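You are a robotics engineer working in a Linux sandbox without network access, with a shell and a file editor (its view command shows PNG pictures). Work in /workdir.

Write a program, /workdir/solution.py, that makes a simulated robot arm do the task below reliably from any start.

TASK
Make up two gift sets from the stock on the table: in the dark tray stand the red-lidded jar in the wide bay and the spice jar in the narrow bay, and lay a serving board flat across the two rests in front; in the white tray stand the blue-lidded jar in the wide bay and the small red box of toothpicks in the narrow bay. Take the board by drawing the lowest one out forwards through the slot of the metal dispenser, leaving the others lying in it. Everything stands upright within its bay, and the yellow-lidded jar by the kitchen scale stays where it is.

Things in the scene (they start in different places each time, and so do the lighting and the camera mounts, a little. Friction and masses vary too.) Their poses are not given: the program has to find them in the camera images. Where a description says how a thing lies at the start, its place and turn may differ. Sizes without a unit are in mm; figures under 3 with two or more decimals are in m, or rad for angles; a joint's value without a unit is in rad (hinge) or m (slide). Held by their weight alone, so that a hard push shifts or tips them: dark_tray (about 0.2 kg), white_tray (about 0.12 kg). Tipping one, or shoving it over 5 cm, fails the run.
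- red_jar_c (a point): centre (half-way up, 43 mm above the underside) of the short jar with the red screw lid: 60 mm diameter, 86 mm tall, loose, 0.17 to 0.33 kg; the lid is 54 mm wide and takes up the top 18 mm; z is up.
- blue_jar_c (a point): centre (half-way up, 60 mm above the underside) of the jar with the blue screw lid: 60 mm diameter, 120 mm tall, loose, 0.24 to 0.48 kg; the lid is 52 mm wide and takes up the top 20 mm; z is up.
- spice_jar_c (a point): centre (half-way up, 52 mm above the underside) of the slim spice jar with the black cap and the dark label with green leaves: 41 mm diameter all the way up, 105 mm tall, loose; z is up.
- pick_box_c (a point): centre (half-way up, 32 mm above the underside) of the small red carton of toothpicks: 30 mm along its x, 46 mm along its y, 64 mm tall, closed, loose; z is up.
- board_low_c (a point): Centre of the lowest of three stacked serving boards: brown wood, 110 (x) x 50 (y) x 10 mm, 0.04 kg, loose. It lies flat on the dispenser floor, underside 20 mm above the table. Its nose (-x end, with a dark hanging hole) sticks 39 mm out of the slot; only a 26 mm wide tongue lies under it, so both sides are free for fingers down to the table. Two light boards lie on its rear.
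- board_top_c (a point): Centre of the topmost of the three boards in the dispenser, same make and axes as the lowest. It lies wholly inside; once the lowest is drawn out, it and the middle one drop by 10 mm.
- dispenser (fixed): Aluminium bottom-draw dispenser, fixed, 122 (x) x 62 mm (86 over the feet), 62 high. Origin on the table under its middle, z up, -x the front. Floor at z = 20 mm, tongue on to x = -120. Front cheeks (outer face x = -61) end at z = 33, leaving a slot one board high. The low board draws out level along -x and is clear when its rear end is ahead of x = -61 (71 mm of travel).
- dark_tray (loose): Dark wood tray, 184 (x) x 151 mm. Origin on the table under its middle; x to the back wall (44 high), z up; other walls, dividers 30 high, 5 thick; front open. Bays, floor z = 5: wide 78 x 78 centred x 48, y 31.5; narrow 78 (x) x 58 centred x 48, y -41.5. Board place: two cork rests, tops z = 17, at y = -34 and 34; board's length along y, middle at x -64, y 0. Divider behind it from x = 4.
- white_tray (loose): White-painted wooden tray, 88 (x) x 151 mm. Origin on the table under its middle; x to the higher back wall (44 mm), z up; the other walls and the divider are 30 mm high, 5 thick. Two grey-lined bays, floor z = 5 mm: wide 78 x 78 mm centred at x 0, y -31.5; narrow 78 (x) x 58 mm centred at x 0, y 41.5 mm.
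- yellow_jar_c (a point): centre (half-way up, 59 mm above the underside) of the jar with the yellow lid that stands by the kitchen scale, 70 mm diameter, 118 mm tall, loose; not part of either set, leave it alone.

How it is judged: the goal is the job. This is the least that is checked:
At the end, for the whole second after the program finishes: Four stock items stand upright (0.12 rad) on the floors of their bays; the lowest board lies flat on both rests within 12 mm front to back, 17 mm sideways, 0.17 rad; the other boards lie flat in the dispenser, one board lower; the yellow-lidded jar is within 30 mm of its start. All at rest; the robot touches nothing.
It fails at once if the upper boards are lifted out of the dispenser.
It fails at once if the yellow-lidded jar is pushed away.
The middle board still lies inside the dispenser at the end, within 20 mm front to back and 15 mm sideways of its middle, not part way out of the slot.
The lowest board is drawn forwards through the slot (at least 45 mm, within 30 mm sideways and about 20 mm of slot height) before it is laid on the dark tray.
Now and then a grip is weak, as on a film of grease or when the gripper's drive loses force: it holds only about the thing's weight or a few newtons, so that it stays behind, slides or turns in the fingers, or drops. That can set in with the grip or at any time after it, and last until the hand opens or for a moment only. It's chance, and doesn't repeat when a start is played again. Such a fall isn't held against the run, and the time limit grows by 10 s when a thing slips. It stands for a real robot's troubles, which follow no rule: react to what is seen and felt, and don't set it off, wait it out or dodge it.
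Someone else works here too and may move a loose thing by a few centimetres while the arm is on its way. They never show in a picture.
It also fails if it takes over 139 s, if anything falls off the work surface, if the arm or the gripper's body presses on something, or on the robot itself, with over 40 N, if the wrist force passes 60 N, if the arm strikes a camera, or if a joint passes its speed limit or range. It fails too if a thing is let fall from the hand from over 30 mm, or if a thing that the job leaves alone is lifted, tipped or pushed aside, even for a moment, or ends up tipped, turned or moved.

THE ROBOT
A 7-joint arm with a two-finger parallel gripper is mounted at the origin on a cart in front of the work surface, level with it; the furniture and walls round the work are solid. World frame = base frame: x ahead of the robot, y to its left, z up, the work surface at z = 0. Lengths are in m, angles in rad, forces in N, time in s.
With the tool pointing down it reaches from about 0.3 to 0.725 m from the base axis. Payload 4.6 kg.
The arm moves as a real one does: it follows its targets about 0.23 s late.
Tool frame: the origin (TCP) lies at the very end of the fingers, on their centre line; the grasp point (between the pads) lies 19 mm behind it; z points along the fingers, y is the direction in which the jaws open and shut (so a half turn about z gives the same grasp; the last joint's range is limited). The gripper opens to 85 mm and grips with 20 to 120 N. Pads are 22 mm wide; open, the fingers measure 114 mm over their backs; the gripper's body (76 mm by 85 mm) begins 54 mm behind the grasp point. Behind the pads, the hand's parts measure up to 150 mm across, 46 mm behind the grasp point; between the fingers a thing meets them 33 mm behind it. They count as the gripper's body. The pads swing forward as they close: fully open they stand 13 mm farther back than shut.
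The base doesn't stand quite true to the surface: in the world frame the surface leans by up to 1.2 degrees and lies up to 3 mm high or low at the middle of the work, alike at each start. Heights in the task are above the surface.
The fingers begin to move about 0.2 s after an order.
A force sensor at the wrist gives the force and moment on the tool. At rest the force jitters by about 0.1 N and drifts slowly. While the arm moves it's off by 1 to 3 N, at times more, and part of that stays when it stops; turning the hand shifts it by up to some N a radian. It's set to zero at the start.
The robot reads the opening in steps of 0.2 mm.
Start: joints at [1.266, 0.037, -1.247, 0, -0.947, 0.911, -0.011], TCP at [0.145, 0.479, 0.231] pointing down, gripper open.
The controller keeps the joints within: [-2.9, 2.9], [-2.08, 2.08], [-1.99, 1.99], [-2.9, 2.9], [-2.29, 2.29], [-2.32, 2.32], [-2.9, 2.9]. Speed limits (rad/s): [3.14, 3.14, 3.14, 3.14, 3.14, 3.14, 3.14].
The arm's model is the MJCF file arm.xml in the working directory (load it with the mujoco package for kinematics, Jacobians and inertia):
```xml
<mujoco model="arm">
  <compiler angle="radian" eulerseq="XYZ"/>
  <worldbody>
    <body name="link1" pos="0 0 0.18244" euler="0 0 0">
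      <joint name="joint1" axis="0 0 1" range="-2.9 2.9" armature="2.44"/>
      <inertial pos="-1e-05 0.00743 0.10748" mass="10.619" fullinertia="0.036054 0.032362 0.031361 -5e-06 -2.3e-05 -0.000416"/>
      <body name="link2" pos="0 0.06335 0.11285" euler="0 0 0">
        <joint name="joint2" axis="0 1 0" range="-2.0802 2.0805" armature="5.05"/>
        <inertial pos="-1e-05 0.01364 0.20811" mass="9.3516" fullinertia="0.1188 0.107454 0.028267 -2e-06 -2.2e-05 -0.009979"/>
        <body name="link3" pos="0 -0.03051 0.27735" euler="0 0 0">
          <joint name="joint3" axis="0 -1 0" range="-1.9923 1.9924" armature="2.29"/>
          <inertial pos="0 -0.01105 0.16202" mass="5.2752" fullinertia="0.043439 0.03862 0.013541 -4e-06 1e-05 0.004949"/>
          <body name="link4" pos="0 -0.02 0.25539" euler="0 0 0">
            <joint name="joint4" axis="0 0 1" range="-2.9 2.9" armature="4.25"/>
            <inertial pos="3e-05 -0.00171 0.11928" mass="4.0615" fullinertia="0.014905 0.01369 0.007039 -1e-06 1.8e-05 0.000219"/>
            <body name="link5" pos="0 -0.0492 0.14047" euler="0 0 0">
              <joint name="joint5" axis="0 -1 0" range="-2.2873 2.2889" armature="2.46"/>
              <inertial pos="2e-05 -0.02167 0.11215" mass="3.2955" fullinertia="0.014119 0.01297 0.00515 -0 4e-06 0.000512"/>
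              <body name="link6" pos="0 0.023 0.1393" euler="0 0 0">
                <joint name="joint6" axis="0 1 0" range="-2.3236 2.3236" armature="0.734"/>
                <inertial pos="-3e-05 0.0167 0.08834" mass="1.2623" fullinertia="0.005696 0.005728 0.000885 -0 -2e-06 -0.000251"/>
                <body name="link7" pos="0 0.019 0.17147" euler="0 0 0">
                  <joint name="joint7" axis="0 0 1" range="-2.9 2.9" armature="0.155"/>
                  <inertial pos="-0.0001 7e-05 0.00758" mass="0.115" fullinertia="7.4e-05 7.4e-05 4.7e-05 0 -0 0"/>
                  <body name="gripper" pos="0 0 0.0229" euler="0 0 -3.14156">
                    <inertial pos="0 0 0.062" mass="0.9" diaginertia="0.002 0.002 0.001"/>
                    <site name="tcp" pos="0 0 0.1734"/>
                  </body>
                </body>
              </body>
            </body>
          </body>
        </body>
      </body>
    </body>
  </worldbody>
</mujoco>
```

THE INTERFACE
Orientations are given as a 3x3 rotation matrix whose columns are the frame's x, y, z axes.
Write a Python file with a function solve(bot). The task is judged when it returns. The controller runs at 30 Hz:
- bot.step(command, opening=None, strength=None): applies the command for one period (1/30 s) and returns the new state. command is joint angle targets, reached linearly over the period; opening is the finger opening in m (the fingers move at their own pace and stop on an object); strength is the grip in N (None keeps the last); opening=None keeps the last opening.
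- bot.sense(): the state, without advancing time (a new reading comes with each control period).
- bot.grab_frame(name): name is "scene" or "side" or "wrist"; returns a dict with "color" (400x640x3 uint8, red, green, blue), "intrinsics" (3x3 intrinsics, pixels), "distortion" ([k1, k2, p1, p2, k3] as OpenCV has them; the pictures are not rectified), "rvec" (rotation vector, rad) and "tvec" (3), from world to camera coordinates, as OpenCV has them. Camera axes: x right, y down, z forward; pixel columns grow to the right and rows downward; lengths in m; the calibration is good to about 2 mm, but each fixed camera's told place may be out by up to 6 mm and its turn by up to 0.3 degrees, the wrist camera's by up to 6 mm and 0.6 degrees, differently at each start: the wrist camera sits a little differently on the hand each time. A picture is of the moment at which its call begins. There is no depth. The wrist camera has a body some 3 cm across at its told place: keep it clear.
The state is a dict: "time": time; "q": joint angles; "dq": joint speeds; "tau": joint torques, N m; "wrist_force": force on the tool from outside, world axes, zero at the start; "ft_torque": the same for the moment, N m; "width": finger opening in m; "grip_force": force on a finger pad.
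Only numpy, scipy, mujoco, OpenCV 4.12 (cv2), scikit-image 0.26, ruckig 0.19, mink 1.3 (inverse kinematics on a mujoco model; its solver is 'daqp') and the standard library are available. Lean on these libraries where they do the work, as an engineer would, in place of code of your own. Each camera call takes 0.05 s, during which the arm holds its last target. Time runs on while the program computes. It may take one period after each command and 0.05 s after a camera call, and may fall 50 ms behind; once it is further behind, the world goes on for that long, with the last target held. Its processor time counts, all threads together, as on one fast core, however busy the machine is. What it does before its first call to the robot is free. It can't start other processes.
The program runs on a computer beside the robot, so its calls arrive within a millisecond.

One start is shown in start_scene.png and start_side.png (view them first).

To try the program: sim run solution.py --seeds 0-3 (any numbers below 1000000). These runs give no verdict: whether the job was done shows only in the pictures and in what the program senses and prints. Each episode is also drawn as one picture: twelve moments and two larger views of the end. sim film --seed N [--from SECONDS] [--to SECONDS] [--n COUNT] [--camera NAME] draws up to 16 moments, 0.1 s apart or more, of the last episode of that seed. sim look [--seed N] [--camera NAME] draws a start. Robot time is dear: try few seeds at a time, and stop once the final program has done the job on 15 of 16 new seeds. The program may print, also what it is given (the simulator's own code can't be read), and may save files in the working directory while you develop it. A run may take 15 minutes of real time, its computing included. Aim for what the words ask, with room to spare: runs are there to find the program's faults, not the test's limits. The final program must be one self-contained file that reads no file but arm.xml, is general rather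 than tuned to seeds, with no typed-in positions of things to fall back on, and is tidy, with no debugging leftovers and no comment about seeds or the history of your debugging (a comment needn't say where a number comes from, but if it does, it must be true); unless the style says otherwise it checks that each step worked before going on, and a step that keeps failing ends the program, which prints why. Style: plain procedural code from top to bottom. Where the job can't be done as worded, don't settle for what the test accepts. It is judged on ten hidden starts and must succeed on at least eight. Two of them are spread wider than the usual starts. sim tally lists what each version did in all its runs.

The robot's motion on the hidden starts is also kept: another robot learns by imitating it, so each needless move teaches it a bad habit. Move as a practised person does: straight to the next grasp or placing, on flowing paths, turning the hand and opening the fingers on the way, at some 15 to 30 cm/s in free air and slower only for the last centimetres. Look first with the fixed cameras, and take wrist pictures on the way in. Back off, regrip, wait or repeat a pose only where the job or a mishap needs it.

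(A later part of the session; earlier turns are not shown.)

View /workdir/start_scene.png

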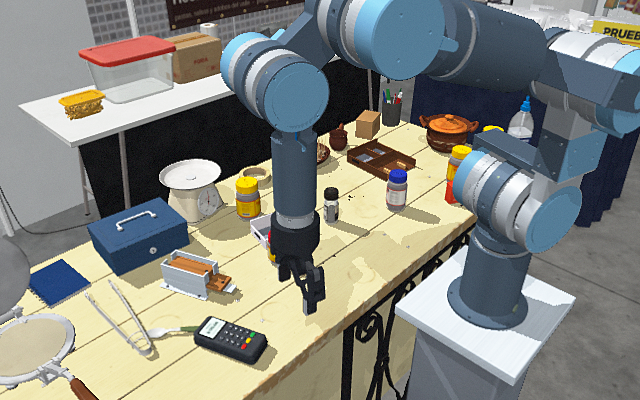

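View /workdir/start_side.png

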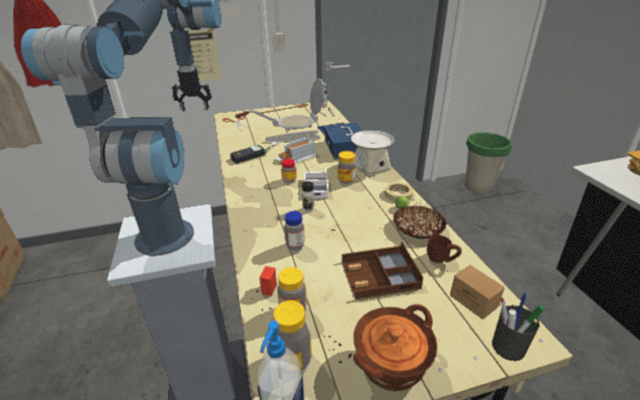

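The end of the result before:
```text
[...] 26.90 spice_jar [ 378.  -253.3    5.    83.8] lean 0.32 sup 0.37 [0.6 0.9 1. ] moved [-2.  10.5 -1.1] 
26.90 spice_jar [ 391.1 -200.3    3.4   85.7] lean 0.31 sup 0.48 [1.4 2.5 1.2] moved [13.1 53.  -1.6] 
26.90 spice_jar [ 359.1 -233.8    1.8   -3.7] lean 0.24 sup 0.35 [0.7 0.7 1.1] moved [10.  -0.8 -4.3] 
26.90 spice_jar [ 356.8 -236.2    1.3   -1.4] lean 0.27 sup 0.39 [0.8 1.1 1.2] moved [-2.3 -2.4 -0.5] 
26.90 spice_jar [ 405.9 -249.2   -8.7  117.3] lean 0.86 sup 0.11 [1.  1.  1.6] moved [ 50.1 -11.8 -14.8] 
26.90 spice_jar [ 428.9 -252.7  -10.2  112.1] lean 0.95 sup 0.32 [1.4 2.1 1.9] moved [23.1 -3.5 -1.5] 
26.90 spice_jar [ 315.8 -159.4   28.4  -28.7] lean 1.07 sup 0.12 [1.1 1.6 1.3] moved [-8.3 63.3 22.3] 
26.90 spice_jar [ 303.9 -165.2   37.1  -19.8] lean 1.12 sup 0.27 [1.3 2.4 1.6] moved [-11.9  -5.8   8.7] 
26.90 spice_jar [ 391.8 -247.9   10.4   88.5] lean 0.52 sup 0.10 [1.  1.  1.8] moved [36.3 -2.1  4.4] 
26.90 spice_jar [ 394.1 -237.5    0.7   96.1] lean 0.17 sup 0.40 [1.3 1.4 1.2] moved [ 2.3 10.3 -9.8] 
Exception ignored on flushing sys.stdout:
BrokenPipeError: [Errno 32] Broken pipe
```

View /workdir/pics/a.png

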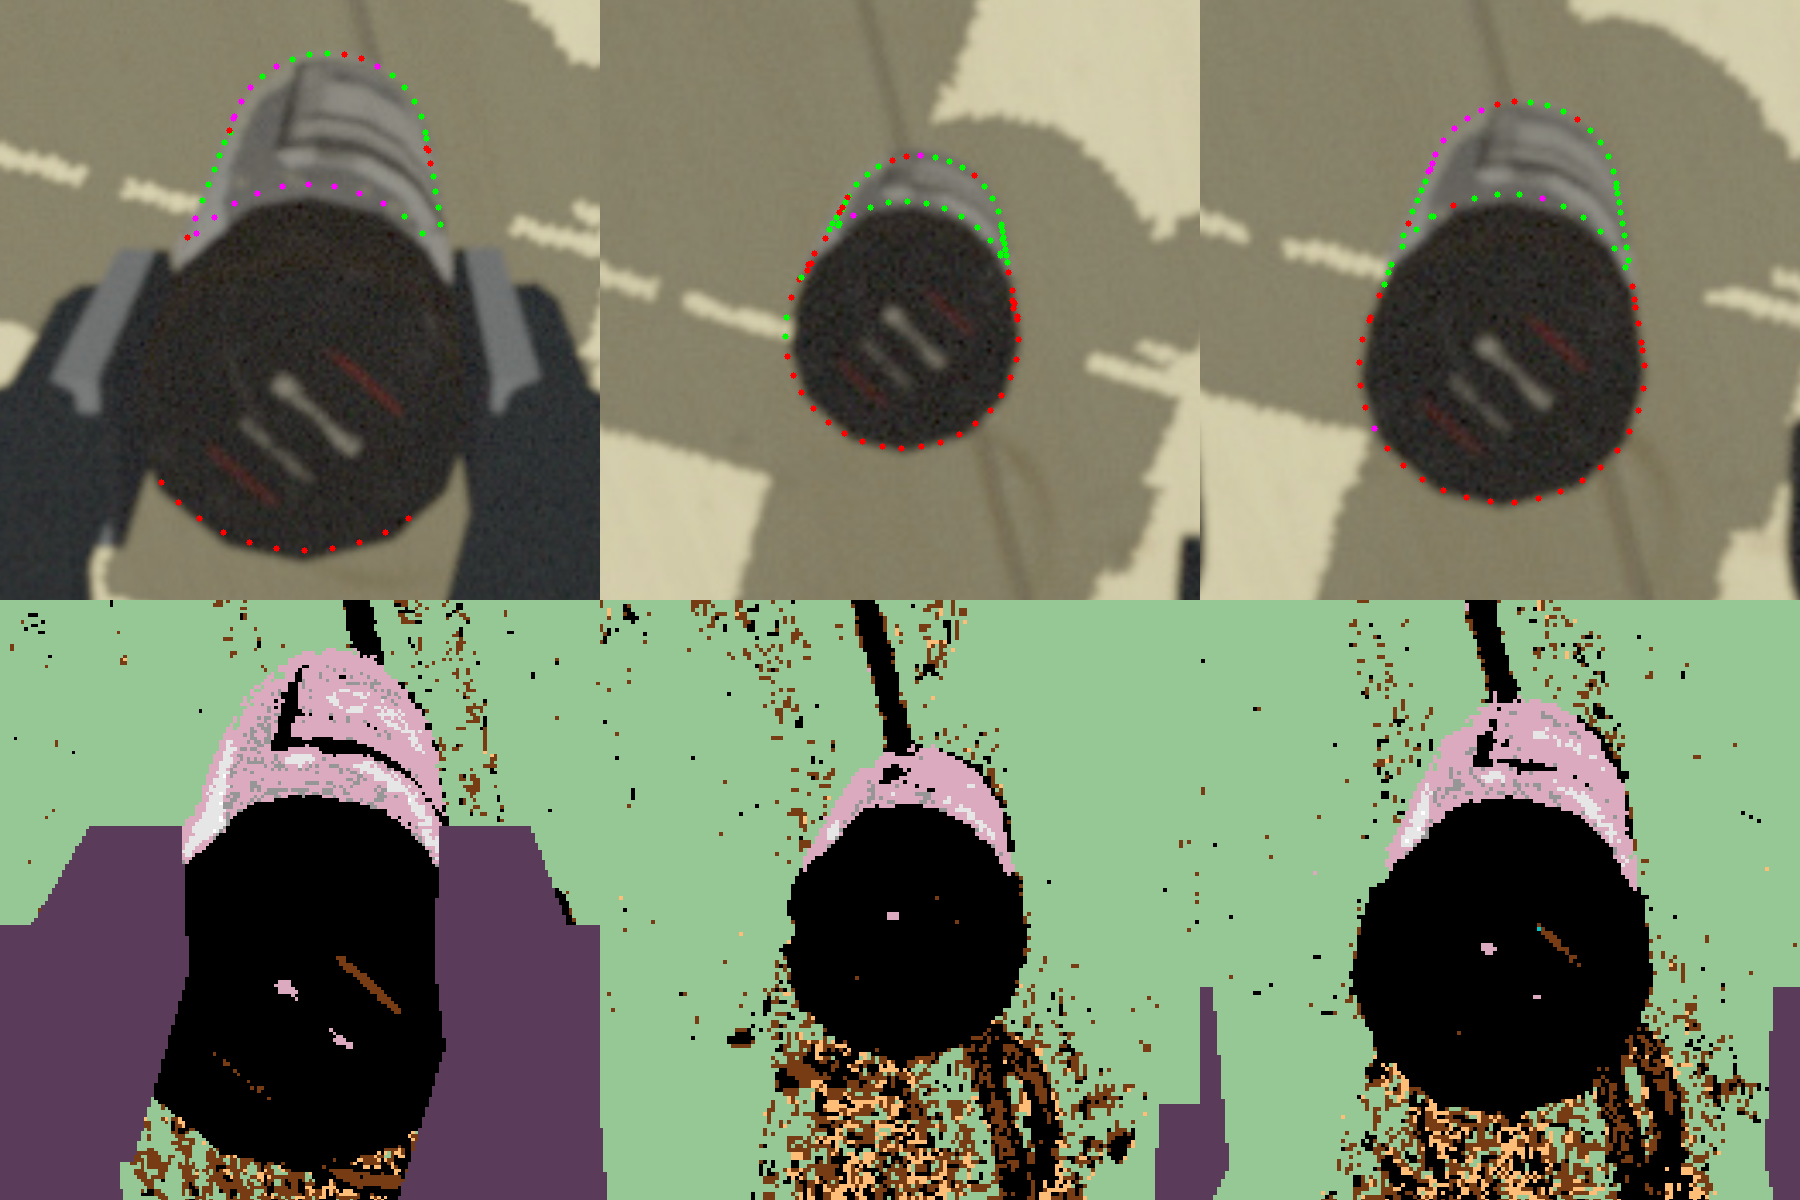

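```bash
cd /workdir && cat -n solution.py | sed -n 1,560p
```

```bash
cd /workdir && cat dev/rec.py dev/edg.py dev/viz.py dev/ed.py dev/show.py dev/fits.py; ls data pics; sim tally
```

```text
     1	"""Make up two gift sets: a board and two jars on the dark tray, a jar and a carton on the white.
     2	
     3	Every thing is modelled as a few coloured boxes and cylinders. The fixed cameras find the
     4	models roughly, and the wrist camera keeps fitting them to colour edges while the arm moves.
     5	Poses are 4x4 matrices in the frame of the work surface; a thing's origin is the middle of its
     6	underside. A hand pose is (x, y, z, yaw, tilt) of the TCP, the tilt being about the jaws' axis.
     7	"""
     8	import itertools
     9	
    10	import cv2
    11	import mink
    12	import mujoco
    13	import numpy as np
    14	import ruckig
    15	from scipy.ndimage import gaussian_filter, gaussian_filter1d, maximum_filter1d
    16	from scipy.spatial import KDTree
    17	from scipy.spatial.transform import Rotation
    18	from scipy.stats import qmc
    19	
    20	cv2.setNumThreads(1)
    21	
    22	MM = 0.001
    23	PERIOD = 1 / 30
    24	
    25	
    26	# ---------------------------------------------------------------- poses
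    27	
    28	def pose_of(position=(0, 0, 0), rotvec=(0, 0, 0)):
    29	    pose = np.eye(4)
    30	    pose[:3, :3] = cv2.Rodrigues(np.array(rotvec, float))[0]
    31	    pose[:3, 3] = position
    32	    return pose
    33	
    34	
    35	def flat_pose(x, y, z=0.0, yaw=0.0):
    36	    return pose_of((x, y, z), (0, 0, yaw))
    37	
    38	
    39	def hand_matrix(hand):
    40	    return flat_pose(*hand[:4]) @ pose_of(rotvec=(0, hand[4], 0)) @ np.diag([1.0, -1, -1, 1])
    41	
    42	
    43	def apply(pose, points):
    44	    return points @ pose[:3, :3].T + pose[:3, 3]
    45	
    46	
    47	def unit(vectors):
    48	    return vectors / np.maximum(np.linalg.norm(vectors, axis=-1, keepdims=True), 1e-12)
    49	
    50	
    51	def heading(vector):
    52	    return np.arctan2(vector[1], vector[0])
    53	
    54	
    55	def wrap(angle):
    56	    return (angle + np.pi) % (2 * np.pi) - np.pi
    57	
    58	
    59	def lean(pose):
    60	    return np.arccos(np.clip(pose[2, 2], -1, 1))
    61	
    62	
    63	def grid(*axes):
    64	    return np.stack(np.meshgrid(*axes, indexing="ij"), -1).reshape(-1, len(axes))
    65	
    66	
    67	# How the robot's base stands to the surface, measured by touching it with the fingertips.
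    68	SURFACE = pose_of((0, 0, 3.6 * MM), (-0.0093, 0.0060, 0))
    69	BASE = np.linalg.inv(SURFACE)
    70	
    71	
    72	# ---------------------------------------------------------------- colours
    73	
    74	# Linear RGB of each material as a share of the table's; a finish is a mix of materials.
    75	MATERIALS = {
    76	    "table": (1, 1, 1), "red": (0.98, 0.004, 0.025), "orange": (1.12, 0.07, 0.012),
    77	    "blue": (0.028, 0.068, 1.3), "black": (0.025, 0.025, 0.04), "brown": (0.26, 0.093, 0.05),
    78	    "wood": (0.8, 0.39, 0.13), "cork": (0.88, 0.55, 0.33), "metal": (0.96, 1.12, 2.1),
    79	    "white": (0.92, 1.0, 1.7), "grey": (0.37, 0.42, 0.87), "yellow": (1.25, 1.05, 0.01),
    80	    "glass": (0.55, 0.55, 0.8), "label": (0.8, 0.55, 0.02)}
    81	FINISHES = {name: [name] for name in MATERIALS} | {
    82	    "hand": ["black", "grey"], "tongue": ["metal", "wood"], "labelled": ["yellow", "label", "label", "glass"],
    83	    "painted": ["white", "white", "grey"], "herbs": ["glass", "white", "grey", "black"]}
    84	GAMMA = 2.2
    85	LINEAR = np.float32((np.arange(256) / 255) ** GAMMA)
    86	LEVELS, TABLE_LEVEL = 40, 26
    87	UNSEEN = LEVELS ** 3
    88	
    89	
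    90	def colour_codes(relative):
    91	    """One number for each pixel of a picture in linear RGB relative to the lit table."""
    92	    levels = cv2.convertScaleAbs(cv2.sqrt(np.maximum(relative, 0)), alpha=TABLE_LEVEL)
    93	    red, green, blue = (np.uint16(c) for c in cv2.split(np.minimum(levels, LEVELS - 1)))
    94	    return (red * LEVELS + green) * LEVELS + blue
    95	
    96	
    97	def colour_likelihood(material, count=200000):
    98	    """How often a material shows each colour code, over shading, haze, exposure and noise."""
    99	    rng = np.random.default_rng(0)
   100	    size = (count, 1)
   101	    shade = np.where(rng.random(size) < 0.4, rng.normal(0.97, 0.1, size),
   102	                     np.exp(rng.uniform(np.log(0.16), np.log(1.25), size)))
   103	    if material == "table":
   104	        shade = np.where(rng.random(size) < 0.6, rng.normal(0.95, 0.1, size),
   105	                         np.maximum(shade, rng.uniform(0.25, 0.4, size)))
   106	    colour = shade * MATERIALS[material] * rng.normal(1, (0.03, 0.02, 0.06), (count, 3))
   107	    haze = np.minimum(rng.exponential(0.06, size), 0.35) * (rng.random(size) < 0.7)
   108	    colour += haze * (rng.normal(1, (0.06, 0.02, 0.15), (count, 3)) - colour)
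   109	    white = rng.uniform(0.3, 0.95, size) * (1.1, 1, 0.56)
   110	    shown = np.abs(colour * white) ** (1 / GAMMA) + rng.normal(0, 0.008, (count, 3))
   111	    codes = colour_codes(np.float32(np.clip(shown, 0, 1) ** GAMMA / white)[None])
   112	    counts = np.bincount(codes.ravel(), minlength=UNSEEN).reshape([LEVELS] * 3)
   113	    return np.append(gaussian_filter(counts / count, 0.5).ravel(), 0)
   114	
   115	
   116	MATERIAL_LIKELIHOOD = {material: colour_likelihood(material) for material in MATERIALS}
   117	LIKELIHOOD = np.float32([np.mean([MATERIAL_LIKELIHOOD[m] for m in mix], 0)
   118	                         for mix in FINISHES.values()])
   119	FINISH = {name: index for index, name in enumerate(FINISHES)}
   120	BACKGROUND = 0.7 * LIKELIHOOD[FINISH["table"]] + 0.25 * LIKELIHOOD.mean(0) + 0.05 / UNSEEN
   121	EVIDENCE = np.log(0.8 * LIKELIHOOD / BACKGROUND + 0.2)
   122	EVIDENCE[:, UNSEEN] = 0
   123	DISTINCT = np.array([np.minimum(row, LIKELIHOOD).sum(1) < 0.3 for row in LIKELIHOOD])
   124	
   125	
   126	# ---------------------------------------------------------------- models of the things
   127	
   128	def box(finish, x, y, z):
   129	    low, high = np.array([sorted(x), sorted(y), sorted(z)]).T * MM
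   130	    return dict(round=False, finish=FINISH[finish], centre=(low + high) / 2, half=(high - low) / 2)
   131	
   132	
   133	def drum(finish, diameter, z):
   134	    return dict(box(finish, (-diameter / 2, diameter / 2), (-diameter / 2, diameter / 2), z),
   135	                round=True)
   136	
   137	
   138	def both_sides(finish, x, y, z):
   139	    return [box(finish, x, y, z), box(finish, x, (-y[0], -y[1]), z)]
   140	
   141	
   142	YELLOW_JAR = [drum("yellow", 62, (96, 118)), drum("labelled", 70, (4, 82))]
   143	PARTS = {
   144	    "blue_jar": [drum("blue", 52, (100, 120)), drum("glass", 60, (12, 88)),
   145	                 drum("glass", 42, (0, 12))],
   146	    "red_jar": [drum("red", 54, (68, 86)), drum("labelled", 60, (12, 58)),
   147	                drum("glass", 42, (0, 12))],
   148	    "pick_box": [box("orange", (-15, 15), (-23, 23), (0, 64))],
   149	    "yellow_jar_1": YELLOW_JAR,
   150	    "yellow_jar_2": YELLOW_JAR,
   151	    "dark_tray": [
   152	        *both_sides("brown", (-92, 87), (70.5, 75.5), (0, 30)),
   153	        box("brown", (87, 92), (-75.5, 75.5), (0, 44)),
   154	        box("brown", (4, 9), (-70.5, 70.5), (0, 30)),
   155	        box("brown", (9, 87), (-12.5, -7.5), (0, 30)),
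   156	        box("brown", (-92, 4), (-70.5, 70.5), (0, 5)),
   157	        box("grey", (9, 87), (-70.5, 70.5), (0, 5)),
   158	        *both_sides("cork", (-82, -46), (29, 39), (5, 17))],
   159	    "dispenser": [
   160	        *both_sides("metal", (-61, 61), (28, 31), (0, 62)),
   161	        *both_sides("metal", (-61, 61), (31, 43), (0, 3)),
   162	        *both_sides("metal", (-61, -58), (11, 28), (33, 62)),
   163	        *both_sides("metal", (58, 61), (9, 28), (0, 62)),
   164	        box("metal", (-58, 58), (-28, 28), (0, 20)),
   165	        box("tongue", (-100, -58), (-13, 13), (16, 20)),
   166	        box("metal", (-120, -100), (-13, 13), (16, 20)),
   167	        box("wood", (-55, 55), (-25, 25), (30, 50))],
   168	    "white_tray": [
   169	        *both_sides("painted", (-39, 39), (70.5, 75.5), (0, 30)),
   170	        box("painted", (39, 44), (-75.5, 75.5), (0, 44)),
   171	        box("painted", (-44, -39), (-75.5, 75.5), (0, 30)),
   172	        box("painted", (-39, 39), (7.5, 12.5), (0, 30)),
   173	        box("painted", (-39, 39), (-70.5, 70.5), (0, 5))],
   174	    "spice_jar": [drum("black", 41, (82, 105)), drum("herbs", 41, (10, 82)),
   175	                  drum("glass", 28, (0, 10))],
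   176	    "yellow_jar_3": YELLOW_JAR,
   177	    "board": [box("wood", (-55, 55), (-25, 25), (0, 10))],
   178	}
   179	JARS = ("red_jar", "blue_jar", "spice_jar")
   180	ITEMS = JARS + ("pick_box",)
   181	TRAYS = ("dark_tray", "white_tray")
   182	BOARD_IN_SLOT = flat_pose(-45 * MM, 0, 20 * MM)
   183	PLACES = {
   184	    "board": ("dark_tray", flat_pose(-64 * MM, 0, 17 * MM, np.pi / 2)),
   185	    "red_jar": ("dark_tray", flat_pose(48 * MM, 31.5 * MM, 5 * MM)),
   186	    "spice_jar": ("dark_tray", flat_pose(48 * MM, -41.5 * MM, 5 * MM)),
   187	    "blue_jar": ("white_tray", flat_pose(0, -31.5 * MM, 5 * MM)),
   188	    "pick_box": ("white_tray", flat_pose(0, 41.5 * MM, 5 * MM, np.pi / 2)),
   189	}
   190	BOUNDS = {name: (np.min([p["centre"] - p["half"] for p in parts], 0),
   191	                 np.max([p["centre"] + p["half"] for p in parts], 0))
   192	          for name, parts in PARTS.items()}
   193	SIZE = {name: high - low for name, (low, high) in BOUNDS.items()}
   194	CUBE = grid((-1, 1), (-1, 1), (-1, 1))
   195	
   196	
   197	def build_scene():
   198	    """A MuJoCo model of the things, for casting rays, and the finish of each of its geoms."""
   199	    spec = mujoco.MjSpec()
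   200	    finishes = []
   201	    for name, parts in PARTS.items():
   202	        # mj_multiRay misses geoms unless the inertial frame is the body's own.
   203	        body = spec.worldbody.add_body(name=name, mocap=True, explicitinertial=True, mass=1,
   204	                                       inertia=(1, 1, 1), ipos=(0, 0, 0))
   205	        for part in parts:
   206	            if part["round"]:
   207	                body.add_geom(type=mujoco.mjtGeom.mjGEOM_CYLINDER, pos=part["centre"],
   208	                              size=[part["half"][0], part["half"][2], 0])
   209	            else:
   210	                body.add_geom(type=mujoco.mjtGeom.mjGEOM_BOX, pos=part["centre"],
   211	                              size=part["half"])
   212	            finishes.append(part["finish"])
   213	    finishes.append(FINISH["table"])  # geom -1: a ray that hits no thing
   214	    return spec.compile(), np.array(finishes)
   215	
   216	
   217	def part_edges(part):
   218	    """Points along the sharp edges of a part, and the edges' directions there."""
   219	    half = part["half"]
   220	    if part["round"]:
   221	        turn, end = grid(np.linspace(0, 2 * np.pi, 36, endpoint=False), (-1, 1)).T
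   222	        points = np.c_[np.cos(turn), np.sin(turn), end]
   223	        along = np.c_[-np.sin(turn), np.cos(turn), 0 * turn]
   224	    else:
   225	        points, along = [], []
   226	        for axis in range(3):
   227	            count = int(np.sqrt(half[axis] / MM) * 2)
   228	            axes = [(-1, 1)] * 3
   229	            axes[axis] = (np.arange(count) + 0.5) * 2 / count - 1
   230	            points.extend(grid(*axes))
   231	            along.extend([np.eye(3)[axis]] * 4 * count)
   232	    return part["centre"] + np.array(points) * half, np.array(along)
   233	
   234	
   235	def thin_out(points):
   236	    return points[np.unique(np.round(points / 0.012), axis=0, return_index=True)[1]]
   237	
   238	
   239	SCENE, GEOM_FINISH = build_scene()
   240	SCENE_DATA = mujoco.MjData(SCENE)
   241	EDGES = {name: [part_edges(part) for part in parts] for name, parts in PARTS.items()}
   242	SKIN = {name: thin_out(np.concatenate([points for points, _ in edges]))
   243	        for name, edges in EDGES.items()}
   244	
   245	
   246	def cast(poses, eye, points):
   247	    """The geom first met on the way from the eye to each point, and where."""
   248	    SCENE_DATA.mocap_pos[:] = (0, 0, 100)
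   249	    for name, pose in poses.items():
   250	        index = SCENE.body(name).mocapid[0]
   251	        SCENE_DATA.mocap_pos[index] = pose[:3, 3]
   252	        mujoco.mju_mat2Quat(SCENE_DATA.mocap_quat[index], pose[:3, :3].flatten())
   253	    mujoco.mj_kinematics(SCENE, SCENE_DATA)
   254	    rays = unit(points - eye)
   255	    geoms, ranges = np.zeros(len(rays), np.int32), np.zeros(len(rays))
   256	    mujoco.mj_multiRay(SCENE, SCENE_DATA, eye.copy(), rays.ravel(), None, True, -1,
   257	                       geoms, ranges, None, len(rays), 5.0)
   258	    return geoms, np.where(geoms[:, None] < 0, points, eye + rays * ranges[:, None])
   259	
   260	
   261	# ---------------------------------------------------------------- model of the robot
   262	
   263	ARM = mujoco.MjModel.from_xml_path("arm.xml")
   264	ARM.body("link1").pos = apply(BASE, ARM.body("link1").pos)
   265	ARM.body("link1").quat = Rotation.from_matrix(BASE[:3, :3]).as_quat(scalar_first=True)
   266	ARM_DATA = mujoco.MjData(ARM)
   267	OPEN = 85 * MM
   268	
   269	
   270	def tool_pose(q):
   271	    ARM_DATA.qpos[:] = q
   272	    mujoco.mj_kinematics(ARM, ARM_DATA)
   273	    pose = pose_of(ARM_DATA.site_xpos[0])
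   274	    pose[:3, :3] = ARM_DATA.site_xmat[0].reshape(3, 3)
   275	    return pose
   276	
   277	
   278	def setback(width):
   279	    """How far behind the TCP the fingertips stand at this opening."""
   280	    return 13 * MM * (max(width, 0) / OPEN) ** 2.3
   281	
   282	
   283	def hand_columns(width):
   284	    """The hand as upright columns in the tool frame: the middles of their lower ends, and radii."""
   285	    gap, tip = width / 2 / MM, -setback(width) / MM
   286	    columns = [(0, 0, -52, 20), (74, 10, -122, 22), (0, 0, -170, 55)]
   287	    for side in (-1, 1):
   288	        columns += [(0, side * (gap + 6), tip, 12), (0, side * (gap + 10), tip - 36, 20),
   289	                    (0, side * 55, -63, 20), (0, side * 6, -72, 38)]
   290	    columns = np.array(columns) * MM
   291	    return columns[:, :3], columns[:, 3]
   292	
   293	
   294	def hand_hulls(width):
   295	    """Corner points, in the tool frame, of convex pieces that cover the fingers and the palm."""
   296	    gap, tip = width / 2 / MM, -setback(width) / MM
   297	    hulls = [grid((-30, 9), (-45, 45), (-95, -74))]
   298	    for side in (-1, 1):
   299	        pad = grid((-13, 11), (side * (gap - 1), side * (gap + 12)), (tip + 2, tip - 38))
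   300	        knuckle = grid((-20, 17), (side * (gap + 1), side * (gap + 22)), (tip - 38, tip - 48))
   301	        root = grid((-20, 20), (side * 10, side * 68), (-85,))
   302	        hulls += [pad, np.r_[knuckle, root]]
   303	    return [hull * MM for hull in hulls]
   304	
   305	
   306	# ---------------------------------------------------------------- pictures
   307	
   308	def read_colours(rgb):
   309	    """Linear RGB relative to the lit table, with the lens's glare taken out."""
   310	    light = cv2.GaussianBlur(cv2.LUT(rgb, LINEAR), (3, 3), 0.5)
   311	    small = cv2.resize(light, None, fx=0.25, fy=0.25, interpolation=cv2.INTER_AREA)
   312	    level = np.percentile(small[..., 1], 92)
   313	    veil = cv2.GaussianBlur(np.maximum(small - 0.2 * level, 1e-4), (0, 0), 8)
   314	    veiled = veil[..., 1] > 0.45 * veil[..., 1].max()
   315	    darkness = (small[veiled, :2] - 0.015 * level) / veil[veiled, :2]
   316	    glare = float(np.clip(np.percentile(darkness.min(1), 0.5), 0, 0.25))
   317	    clear = np.maximum(small - glare * veil, 1e-4).reshape(-1, 3)
   318	    red, blue = clear[:, 0] / clear[:, 1], clear[:, 2] / clear[:, 1]
   319	    is_table = (abs(red - 1.12) < 0.22) & (abs(blue - 0.55) < 0.17) & (clear[:, 1] > 0.2 * level)
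   320	    white = level * np.array([1.12, 1, 0.55])
   321	    if is_table.sum() > 100:
   322	        table, exposure = clear[is_table], small[..., 0].ravel()[is_table]
   323	        unclipped = table[exposure <= max(0.93, np.percentile(exposure, 10))]
   324	        white = np.median(unclipped / unclipped[:, 1:2], 0) * np.percentile(table[:, 1], 75)
   325	    light = cv2.scaleAdd(cv2.resize(veil, None, fx=4, fy=4), -glare, light)
   326	    return cv2.transform(light, np.diag(1 / white))
   327	
   328	
   329	def project(view, points):
   330	    image = points @ view["projection"][:, :3].T + view["projection"][:, 3]
   331	    return image[..., :2] / np.maximum(image[..., 2:], 1e-3)
   332	
   333	
   334	def codes_at(view, pixels):
   335	    rows, columns = view["codes"].shape
   336	    u = np.clip(pixels[..., 0] + 0.5, 0, columns - 1).astype(np.int32)
   337	    v = np.clip(pixels[..., 1] + 0.5, 0, rows - 1).astype(np.int32)
   338	    return view["codes"].take(v * columns + u)
   339	
   340	
   341	def make_view(frame, state):
   342	    lens = frame["intrinsics"]
   343	    colours = read_colours(cv2.undistort(frame["color"], lens, frame["distortion"]))
   344	    codes = colour_codes(colours)
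   345	    codes[:3] = codes[-3:] = codes[:, :3] = codes[:, -3:] = UNSEEN
   346	    view = dict(colours=colours, codes=codes, lens=lens, tool=tool_pose(state["q"]))
   347	    set_camera(view, BASE @ np.linalg.inv(pose_of(frame["tvec"], frame["rvec"])))
   348	    return view
   349	
   350	
   351	def set_camera(view, camera):
   352	    view.update(camera=camera, eye=camera[:3, 3],
   353	                projection=view["lens"] @ np.linalg.inv(camera)[:3])
   354	
   355	
   356	def hide(view, points):
   357	    outline = cv2.convexHull(np.int32(np.clip(project(view, points), -5000, 5000)))
   358	    cv2.fillConvexPoly(view["codes"], outline, UNSEEN)
   359	
   360	
   361	def hide_robot(view, state, fixed):
   362	    """Mark the pixels that the robot covers as unseen."""
   363	    tool = tool_pose(state["q"])
   364	    for hull in hand_hulls(state["width"]):
   365	        hide(view, apply(tool, hull))
   366	    if fixed:
   367	        ball = unit(grid(*[(-1, 0, 1)] * 3))
   368	        joints = [np.zeros(3), *ARM_DATA.xpos[2:8], apply(tool, np.array([0, 0, -0.09]))]
   369	        radii = (0.11, 0.11, 0.11, 0.09, 0.09, 0.05, 0.048)
   370	        for start, end, radius in zip(joints, joints[1:], radii):
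   371	            hide(view, np.r_[start + radius * ball, end + radius * ball])
   372	
   373	
   374	# ---------------------------------------------------------------- finding and fitting
   375	
   376	SCATTER = qmc.Halton(3, scramble=False).random(180)
   377	ON_TABLE = np.array([0.02, 0.02, 1e-5, 1e-5, 1e-5, 0.3])
   378	IN_SLOT = np.array([0.02, 0.002, 1e-5, 1e-5, 1e-5, 0.005])
   379	IN_HAND = np.array([0.003, 0.001, 0.01, 0.005, 0.1, 0.005])
   380	ANY_WAY = np.array([0.02, 0.02, 0.01, 0.3, 0.3, 0.3])
   381	
   382	
   383	def colour_scores(name, pose, shifts, views):
   384	    """How well the thing's colours match the pictures at the pose moved by each shift."""
   385	    low, high = BOUNDS[name]
   386	    points = apply(pose, low - 0.01 + SCATTER * (high - low + 0.02))
   387	    total = np.zeros(len(shifts))
   388	    for view in views:
   389	        geoms, hits = cast({name: pose}, view["eye"], points)
   390	        inside = geoms >= 0
   391	        finish = np.where(inside, GEOM_FINISH[geoms], PARTS[name][0]["finish"])
   392	        u, v, depth = np.float32(view["projection"] @ np.c_[hits, np.ones(len(hits))].T)[
   393	            :, None] + np.float32(view["projection"][:, :3] @ shifts.T)[..., None]
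   394	        codes = codes_at(view, np.stack([u, v], -1) / np.maximum(depth, 1e-3)[..., None])
   395	        evidence = EVIDENCE.take(codes + finish * (UNSEEN + 1))
   396	        weight = inside / np.sqrt(np.bincount(GEOM_FINISH[geoms])[GEOM_FINISH[geoms]] + 3)
   397	        total += ((evidence * np.float32(weight / weight.sum())).sum(1)
   398	                  - 0.5 * np.maximum(evidence[:, ~inside], 0).sum(1) / inside.sum())
   399	    return total
   400	
   401	
   402	def search(name, poses, shifts, views, count=1):
   403	    """The best matches, well apart, among the poses moved by the shifts, as (score, pose)."""
   404	    scores = np.array([colour_scores(name, pose, shifts, views) for pose in poses])
   405	    found = []
   406	    for _ in range(count):
   407	        i, j = np.unravel_index(scores.argmax(), scores.shape)
   408	        found.append((scores[i, j], pose_of(shifts[j]) @ poses[i]))
   409	        scores[:, np.linalg.norm(shifts - shifts[j], axis=1) < 0.05] = -np.inf
   410	    return found
   411	
   412	
   413	def search_near(name, pose, views, reach, step, turns):
   414	    span = np.arange(-reach, reach + step / 2, step)
   415	    turned = [pose_of(pose[:3, 3], (0, 0, turn)) @ pose_of(-pose[:3, 3]) @ pose for turn in turns]
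   416	    return search(name, turned, grid(span, span, (0.0,)), views)[0]
   417	
   418	
   419	def outline(name, pose, view, others):
   420	    """The thing's visible colour edges: points, directions, and the finishes that the picture
   421	    should show to the right and to the left of each."""
   422	    eye = apply(np.linalg.inv(pose), view["eye"])
   423	    points, along, owners = [], [], []
   424	    first = SCENE.body(name).geomadr[0]
   425	    for geom, (part, edges) in enumerate(zip(PARTS[name], EDGES[name]), first):
   426	        points.extend(edges[0])
   427	        along.extend(edges[1])
   428	        if part["round"] and np.hypot(*eye[:2]) > part["half"][0]:
   429	            side, height = grid((-1, 1), np.linspace(-0.9, 0.9, int(part["half"][2] * 300))).T
   430	            turn = heading(eye) + side * np.arccos(part["half"][0] / np.hypot(*eye[:2]))
   431	            points.extend(part["centre"] + part["half"] * np.c_[np.cos(turn), np.sin(turn), height])
   432	            along.extend([np.array([0.0, 0, 1])] * len(turn))
   433	        owners.extend([geom] * (len(points) - len(owners)))
   434	    points, along = np.array(points), np.array(along)
   435	    across = unit(np.cross(along, points - eye))
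   436	    nudge = across * np.linalg.norm(points - eye, axis=1, keepdims=True) * 0.7 / view["lens"][0, 0]
   437	    geoms, _ = cast({**others, name: pose}, view["eye"],
   438	                    apply(pose, np.r_[points - nudge, points + nudge]))
   439	    right, left = geoms.reshape(2, -1)
   440	    sides = GEOM_FINISH[np.c_[right, left]]
   441	    keep = ((left == owners) | (right == owners)) & DISTINCT[sides[:, 0], sides[:, 1]]
   442	    return points[keep], along[keep], sides[keep]
   443	
   444	
   445	def match_edges(edges, pose, view, reach, pivot):
   446	    """Look across each edge for its change of colour. Returns, for the edges in sight, the
   447	    offsets in pixels, their strengths (0 to 1) and their derivatives by the thing's motion."""
   448	    points, along = apply(pose, edges[0]), edges[1] @ pose[:3, :3].T
   449	    pixels = project(view, points)
   450	    slope = np.stack([project(view, points + 1e-5 * axis) - pixels for axis in np.eye(3)], 1) / 1e-5
   451	    normal = unit(np.einsum("ni,nij->nj", along, slope))[:, ::-1] * (1, -1)
   452	    steps = np.arange(-reach - 3, reach + 4)
   453	    codes = codes_at(view, pixels[:, None] + steps[:, None] * normal[:, None])
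   454	    hidden = maximum_filter1d(codes == UNSEEN, 5)
   455	    right, left = LIKELIHOOD[edges[2][:, :1], codes], LIKELIHOOD[edges[2][:, 1:], codes]
   456	    profile = (right - left) / (right + left + 0.1 * BACKGROUND[codes])
   457	    change = np.where(hidden, 0, -1.95 * gaussian_filter1d(profile, 1.5, order=1, mode="nearest"))
   458	    best = 3 + (change * (1 - 0.3 * np.abs(steps) / reach))[:, 3:-3].argmax(1)
   459	    peak = change[np.arange(len(best)), best]
   460	    offset = steps[best].astype(float)
   461	    if reach <= 7 and len(offset):
   462	        near = offset[:, None] + np.arange(-4, 5)
   463	        spots = np.float32(pixels[:, None] + near[..., None] * normal[:, None])
   464	        # The power offsets the way in which blur lets bright areas spread into dark ones.
   465	        rise = np.diff(cv2.remap(view["colours"], spots, None, cv2.INTER_LINEAR).clip(0) ** 1.8,
   466	                       axis=1)
   467	        rise = np.maximum(np.einsum("nkc,nc->nk", rise, rise[:, 1:-1].sum(1)), 0) ** 2 + 1e-12
   468	        offset = (rise * (near[:, 1:] - 0.5)).sum(1) / rise.sum(1)
   469	    push = np.einsum("nij,nj->ni", slope, normal)
   470	    jacobian = np.c_[push, np.cross(points - pivot, push)]
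   471	    seen = ~hidden[:, reach + 3]
   472	    return offset[seen], np.clip(peak, 0, 1)[seen], jacobian[seen]
   473	
   474	
   475	def fit_edges(sights, pose, spread, frame, reaches):
   476	    """Move the pose until its edges lie on the pictures', sights being (edges, view) pairs.
   477	    spread says how freely it may shift along and turn about the frame's axes. Returns the pose, the
   478	    share of the edges that were found, and the uncertainty left in each direction."""
   479	    basis, pivot = np.kron(np.eye(2), frame[:3, :3]), frame[:3, 3]
   480	    prior = np.diag(spread ** -2.0)
   481	    moved = np.zeros(6)
   482	    for reach in reaches:
   483	        offset, strength, jacobian = map(np.concatenate, zip(
   484	            *(match_edges(edges, pose, view, reach, pivot) for edges, view in sights)))
   485	        jacobian = jacobian @ basis
   486	        step = np.zeros(6)
   487	        for scale in np.array([1, 0.5, 0.3, 0.3]) * reach:
   488	            weight = (strength > 0.3) * strength / (1 + ((offset - jacobian @ step) / scale) ** 2)
   489	            information = jacobian.T @ (jacobian * weight[:, None]) / 4 + prior
   490	            step = np.linalg.solve(information, jacobian.T @ (weight * offset) / 4 - prior @ moved)
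   491	        moved += step
   492	        shift, turn = (basis @ step).reshape(2, 3)
   493	        pose = pose_of(pivot + shift, turn) @ pose_of(-pivot) @ pose
   494	        pivot = pivot + shift
   495	    found = (strength > 0.35) & (np.abs(offset - jacobian @ step) < 2)
   496	    support = found.mean() if len(found) >= 12 else 0.0
   497	    return pose, support, np.sqrt(np.diag(np.linalg.inv(information)))
   498	
   499	
   500	def middle_of(name, pose):
   501	    return apply(pose, np.array([0, 0, SIZE[name][2] / 2]))
   502	
   503	
   504	def fit(name, pose, views, others, spread=ON_TABLE, frame=None, reaches=(14, 7, 4)):
   505	    sights = [(outline(name, pose, view, others), view) for view in views]
   506	    frame = pose_of(middle_of(name, pose)) if frame is None else frame
   507	    return fit_edges(sights, pose, spread, frame, reaches)
   508	
   509	
   510	def fit_mount(view):
   511	    """The correction to the wrist camera's told pose, from where it sees the open pads against
   512	    the table, and the share of the pads' edges that were found."""
   513	    corners = np.array([(8.3, 50, -13), (8.3, 42.9, -13), (-11, 42.9, -13), (-11, 42.9, -29)]) * MM
   514	    points, along = [], []
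   515	    for side in (-1, 1):
   516	        for start, end in itertools.pairwise(corners * (1, side, 1)):
   517	            points.extend(np.linspace(start, end, 16)[3:-3])
   518	            along.extend([unit(start - end) * side] * 10)
   519	    to_camera = np.linalg.inv(view["camera"]) @ view["tool"]
   520	    edges = (apply(to_camera, np.array(points)), np.array(along) @ to_camera[:3, :3].T,
   521	             np.tile((FINISH["hand"], FINISH["table"]), (len(points), 1)))
   522	    spread = np.array([0.004, 0.004, 0.004, 0.003, 0.003, 0.01])
   523	    pose, support, _ = fit_edges([(edges, view)], view["camera"], spread, view["camera"],
   524	                                 (18, 9, 4, 3))
   525	    return np.linalg.inv(pose) @ view["camera"], support
   526	
   527	
   528	def explain(name, pose, view):
   529	    """Mark the pixels that this thing accounts for as unseen, so that no other claims them."""
   530	    for part in PARTS[name]:
   531	        corners = project(view, apply(pose, part["centre"] + CUBE * (part["half"] + 3 * MM)))
   532	        corners = np.int32(np.clip(corners, -5000, 5000))
   533	        (left, top), (right, bottom) = np.maximum([corners.min(0), corners.max(0) + 1], 0)
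   534	        patch = view["codes"][top:bottom, left:right]
   535	        if patch.size:
   536	            inside = np.zeros(patch.shape, np.uint8)
   537	            cv2.fillConvexPoly(inside, cv2.convexHull(corners - (left, top)), 1)
   538	            patch[(inside > 0) & (EVIDENCE[part["finish"], patch] > 0.7)] = UNSEEN
   539	
   540	
   541	def table_cells(step, reach):
   542	    cells = grid(np.arange(0.26, reach, step), np.arange(-0.54, 0.54, step), (0.0,))
   543	    radius = np.linalg.norm(cells, axis=1)
   544	    return cells[(radius > 0.27) & (radius < reach)]
   545	
   546	
   547	def find_standing(name, views, known, near=None):
   548	    """The best match for a thing standing clear of the known things, anywhere in reach or near
   549	    a place. The trays and the dispenser have their fronts to the robot's side of the table."""
   550	    yaws = {"dispenser": np.arange(-1.8, 1.9, 0.3), "dark_tray": np.arange(-1.5, 1.6, 0.3),
   551	            "white_tray": np.arange(-1.2, 1.3, 0.3), "pick_box": np.arange(0, 3, 0.52)}
   552	    step = 0.02 if SIZE[name].max() > 0.15 else 0.012
   553	    cells = table_cells(step, 0.85 if name.startswith("yellow") else 0.77)
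   554	    if near is not None:
   555	        cells = cells[np.linalg.norm(cells[:, :2] - near, axis=1) < 0.08]
   556	    middle = cells.mean(0)
   557	    margin = SIZE[name][:2].min() / 2 - 0.015
   558	    for other, pose in known.items():
   559	        low, high = BOUNDS[other]
   560	        local = apply(np.linalg.inv(pose), cells)[:, :2]
```

```text
import pickle,os,time,traceback
import numpy as np
G={'__name__':'sol'}
exec(compile(open('/workdir/solution.py').read(),'solution.py','exec'),G)
LOG=[];FR=[];EV=[]
def snap(): return dict(poses={k:v.copy() for k,v in G['poses'].items()},held=dict(G['held']),mount=G['robot'].get('mount'))
def wrap(n,show):
    f=G[n]
    def g(*a,**k):
        t=G['robot']['state']['time'];r=f(*a,**k)
        if FR and n in('watch','survey','place','recover'):FR[-1]['after']=snap()
        if show:EV.append('%s%s %.2f-%.2f %s'%(n,[x for x in a if isinstance(x,(str,tuple))],t,G['robot']['state']['time'],r if isinstance(r,str) else ''))
        return r
    G[n]=g
for n in('watch','survey'):wrap(n,False)
for n in('place','travel','close_on','recover','relocate'):
    if n in G:wrap(n,True)
_fit=G['fit']
def fit(name,pose,*a,**k):
    r=_fit(name,pose,*a,**k);FR[-1].setdefault('fits',[]).append((name,pose,*r));return r
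G['fit']=fit
class B:
    def __init__(s,b):s.b=b
    def sense(s):return s.b.sense()
    def step(s,q,o=None,st=None):
        if HOOK: q,o,st=HOOK(q,o,st)
        r=s.b.step(q,o,st);LOG.append((np.array(q),o,r,G['robot']['motion'].copy()));return r
    def grab_frame(s,n):
        st=s.b.sense();f=s.b.grab_frame(n);FR.append(dict(f,name=n,state=st,before=snap()));return f
HOOK=None
def solve(bot):
    try: G['solve'](B(bot))
    except Exception: print(traceback.format_exc()[-900:])
    finally:
        f=FR[0];key='%04d'%(abs(f['tvec'][0])*1e7%1e4)
        import cv2
        for f in FR:f['color']=cv2.imencode('.jpg',f['color'],[cv2.IMWRITE_JPEG_QUALITY,96,cv2.IMWRITE_JPEG_SAMPLING_FACTOR,cv2.IMWRITE_JPEG_SAMPLING_FACTOR_444])[1]
        pickle.dump((FR,LOG,EV,snap()),open('/workdir/data/run_%s.pkl'%key,'wb'));print('key',key)
        if os.path.exists('/workdir/dev/verbose'):print('\n'.join(EV))
import sys
exec(open('solution.py').read());exec(open('dev/viz.py').read())
ims=[]
for spec in sys.argv[1:]:
    key,t,n,k=spec.split(':');FR,LOG,EV,end=load(key);f=min(FR,key=lambda f:abs(f['state']['time']-float(t)))
    v=view_of(f,end['mount']);fi=[x for x in f['fits'] if x[0]==n][abs(int(k))];p=fi[2];P=f['before']['poses']
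    e=outline(n,p,v,P);uv=project(v,apply(p,e[0]));uvc=np.clip(uv,0,(640,400));c=(uvc.min(0)+uvc.max(0))/2;sc=min(4,600/(np.ptp(uvc,axis=0).max()+30));o=c-300/sc
    M=np.array([[sc,0,-sc*o[0]+sc/2],[0,sc,-sc*o[1]+sc/2]])
    im=cv2.warpAffine((255*(raw(f)/255.)**.7).astype('u1'),M,(600,600));lab=cv2.warpAffine(PAL[v['codes']],M,(600,600),flags=0)
    for i in range(len(uv)):
        of,st,_=match_edges(tuple(x[i:i+1] for x in e),p,v,4,p[:3,3])
        if len(of):
            col=(0,255,0) if st[0]>.35 and abs(of[0])<2 else (0,0,255) if st[0]<=.35 else (255,0,255)
            cv2.circle(im,tuple(np.int32((uv[i]-o+.5)*sc).tolist()),3,col,-1)
    ims.append(np.vstack([im,lab]))
cv2.imwrite('pics/a.png',np.hstack(ims))
_c=np.array([(150,200,150),(0,0,255),(255,0,255),(255,0,0),(0,0,0),(20,60,120),(0,150,255),(120,190,255),(255,255,255),(230,230,230),(150,150,150),(0,255,255),(190,170,220),(0,180,180)],'u1')
_l=LIKELIHOOD[:14].copy();_l[0]*=5
PAL=_c[_l.argmax(0)];PAL[_l.max(0)<1e-6]=(200,200,0);PAL[UNSEEN]=(90,60,90)
def raw(f): return cv2.undistort(f['color'],f['intrinsics'],f['distortion'])[:,:,::-1].copy()
def draw(im,view,poses,s=1,off=(0,0)):
    for n,p in poses.items():
        e=outline(n,p,view,poses)
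        for u in project(view,apply(p,e[0])):
            cv2.circle(im,tuple(int(c) for c in np.clip((u-off+.5)*s,-999,9999)),1,(0,255,0) if n!='spice_jar' else (255,0,255),-1)
    return im
def tile(ims,k):
    ims=ims+[ims[0]*0]*(-len(ims)%k)
    return np.vstack([np.hstack(ims[i:i+k]) for i in range(0,len(ims),k)])
import pickle,glob,time
np.set_printoptions(precision=3,suppress=True,linewidth=190)
def xyy(p): return np.r_[p[:3,3]*1e3,np.degrees(heading(p[:,0]))].round(1)

def load(key):
    FR,LOG,EV,end=pickle.load(open('data/run_%s.pkl'%key,'rb'))
    for f in FR:f['color']=cv2.imdecode(f['color'],1)
    return FR,LOG,EV,end
def view_of(f,mount):
    v=make_view(f,f['state'])
    if f['name']=='wrist':set_camera(v,v['camera']@mount)
    hide_robot(v,f['state'],f['name']!='wrist');return v
s=open('/workdir/solution.py').read()
def sub(a,b,new):
    global s
    i=s.index(a);j=s.index(b,i) if b else len(s);s=s[:i]+new+s[j:]
def rep(a,b):
    global s
    assert a in s,a
    s=s.replace(a,b)
def save(): open('/workdir/solution.py','w').write(s)
import sys
exec(open('solution.py').read());exec(open('dev/viz.py').read())
FR,LOG,EV,end=load(sys.argv[1])
t0,t1=float(sys.argv[2]),float(sys.argv[3]);k=int(sys.argv[4]) if len(sys.argv)>4 else 1
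sel=[i for i,f in enumerate(FR) if t0<=f['state']['time']<=t1][::k][:20];ims=[]
for i in sel:
    f=FR[i];a=f.get('after') or (FR[i+1]['before'] if i+1<len(FR) else end)
    v=make_view(f,f['state']);set_camera(v,v['camera']@(a['mount'] if f['name']=='wrist' else np.eye(4)));hide_robot(v,f['state'],f['name']!='wrist')
    im=raw(f);im[cv2.morphologyEx(np.uint8(v['codes']==UNSEEN),cv2.MORPH_GRADIENT,np.ones((2,2)))>0]=(255,128,0)
    draw(im,v,a['poses']);cv2.putText(im,'%.2f'%f['state']['time'],(5,25),0,.9,(0,0,255),2)
    ims.append(im if len(sel)<=12 else cv2.resize(im,None,fx=.75,fy=.75,interpolation=cv2.INTER_AREA))
cv2.imwrite('pics/a.png',tile(ims,3 if len(sel)<=12 else 4))
import sys
exec(open('solution.py').read());exec(open('dev/viz.py').read())
FR,LOG,EV,end=load(sys.argv[1]);t0,t1=map(float,sys.argv[2:4]);names=sys.argv[4:]
for f in FR:
    if t0<=f['state']['time']<=t1:
        for n,p0,p,su,d in f.get('fits',[]):
            if not names or n in names:print('%.2f'%f['state']['time'],n,xyy(p),'lean %.2f sup %.2f'%(lean(p),su),(d[:3]*1e3).round(1),'moved',((p-p0)[:3,3]*1e3).round(1),'H' if f['before']['held'].get('name')==n else '')
data:
mount2.npy
probe.pkl
run_1308.pkl
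run_2804.pkl
run_4706.pkl
run_5603.pkl
s000.pkl
s001.pkl
s002.pkl
s003.pkl
s004.pkl
s005.pkl
s006.pkl
s007.pkl
s009.pkl
s010.pkl
s011.pkl
s012.pkl
s013.pkl
s014.pkl
s015.pkl
s016.pkl
s017.pkl
s018.pkl
s019.pkl
s020.pkl
survey.pkl

pics:
a.png
b.png
c.png
film_10_2.png
film_23_5.png
film_24_2.png
film_25_2.png
film_26_2.png
film_27_2.png
film_28_2.png
film_29_2.png
film_30_2.png
film_34_0.png
film_34_1.png
film_34_2.png
film_34_3.png
film_9_2.png
l_scene.png
l_side.png
look_1.png
m_scene.png
m_side.png
m_wrist.png
o.png
p.png
z13.png
z7.png
z8.png
version 1, dev/cap.py: 20 runs, on seeds 0-19; peak wrist force 0 N, highest fall 0 mm, largest shift of a thing to be left alone 0 mm
version 2, dev/survey.py: 1 runs, on seeds 2; peak wrist force 61 N, highest fall 0 mm, largest shift of a thing to be left alone 0 mm
version 3, dev/survey.py: 1 runs, on seeds 2; peak wrist force 6 N, highest fall 0 mm, largest shift of a thing to be left alone 0 mm
version 4, dev/probe.py: 1 runs, on seeds 5; peak wrist force 8 N, highest fall 0 mm, largest shift of a thing to be left alone 0 mm
version 5, dev/rec.py: 3 runs, on seeds 2; peak wrist force 17 N, highest fall 1 mm, largest shift of a thing to be left alone 10 mm
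version 6, dev/rec.py: 3 runs, on seeds 2; peak wrist force 63 N, highest fall 1 mm, largest shift of a thing to be left alone 10 mm
version 7, dev/rec.py: 5 runs, on seeds 0-3; peak wrist force 26 N, highest fall 8 mm, largest shift of a thing to be left alone 10 mm
The program as it stands hasn't run.
```

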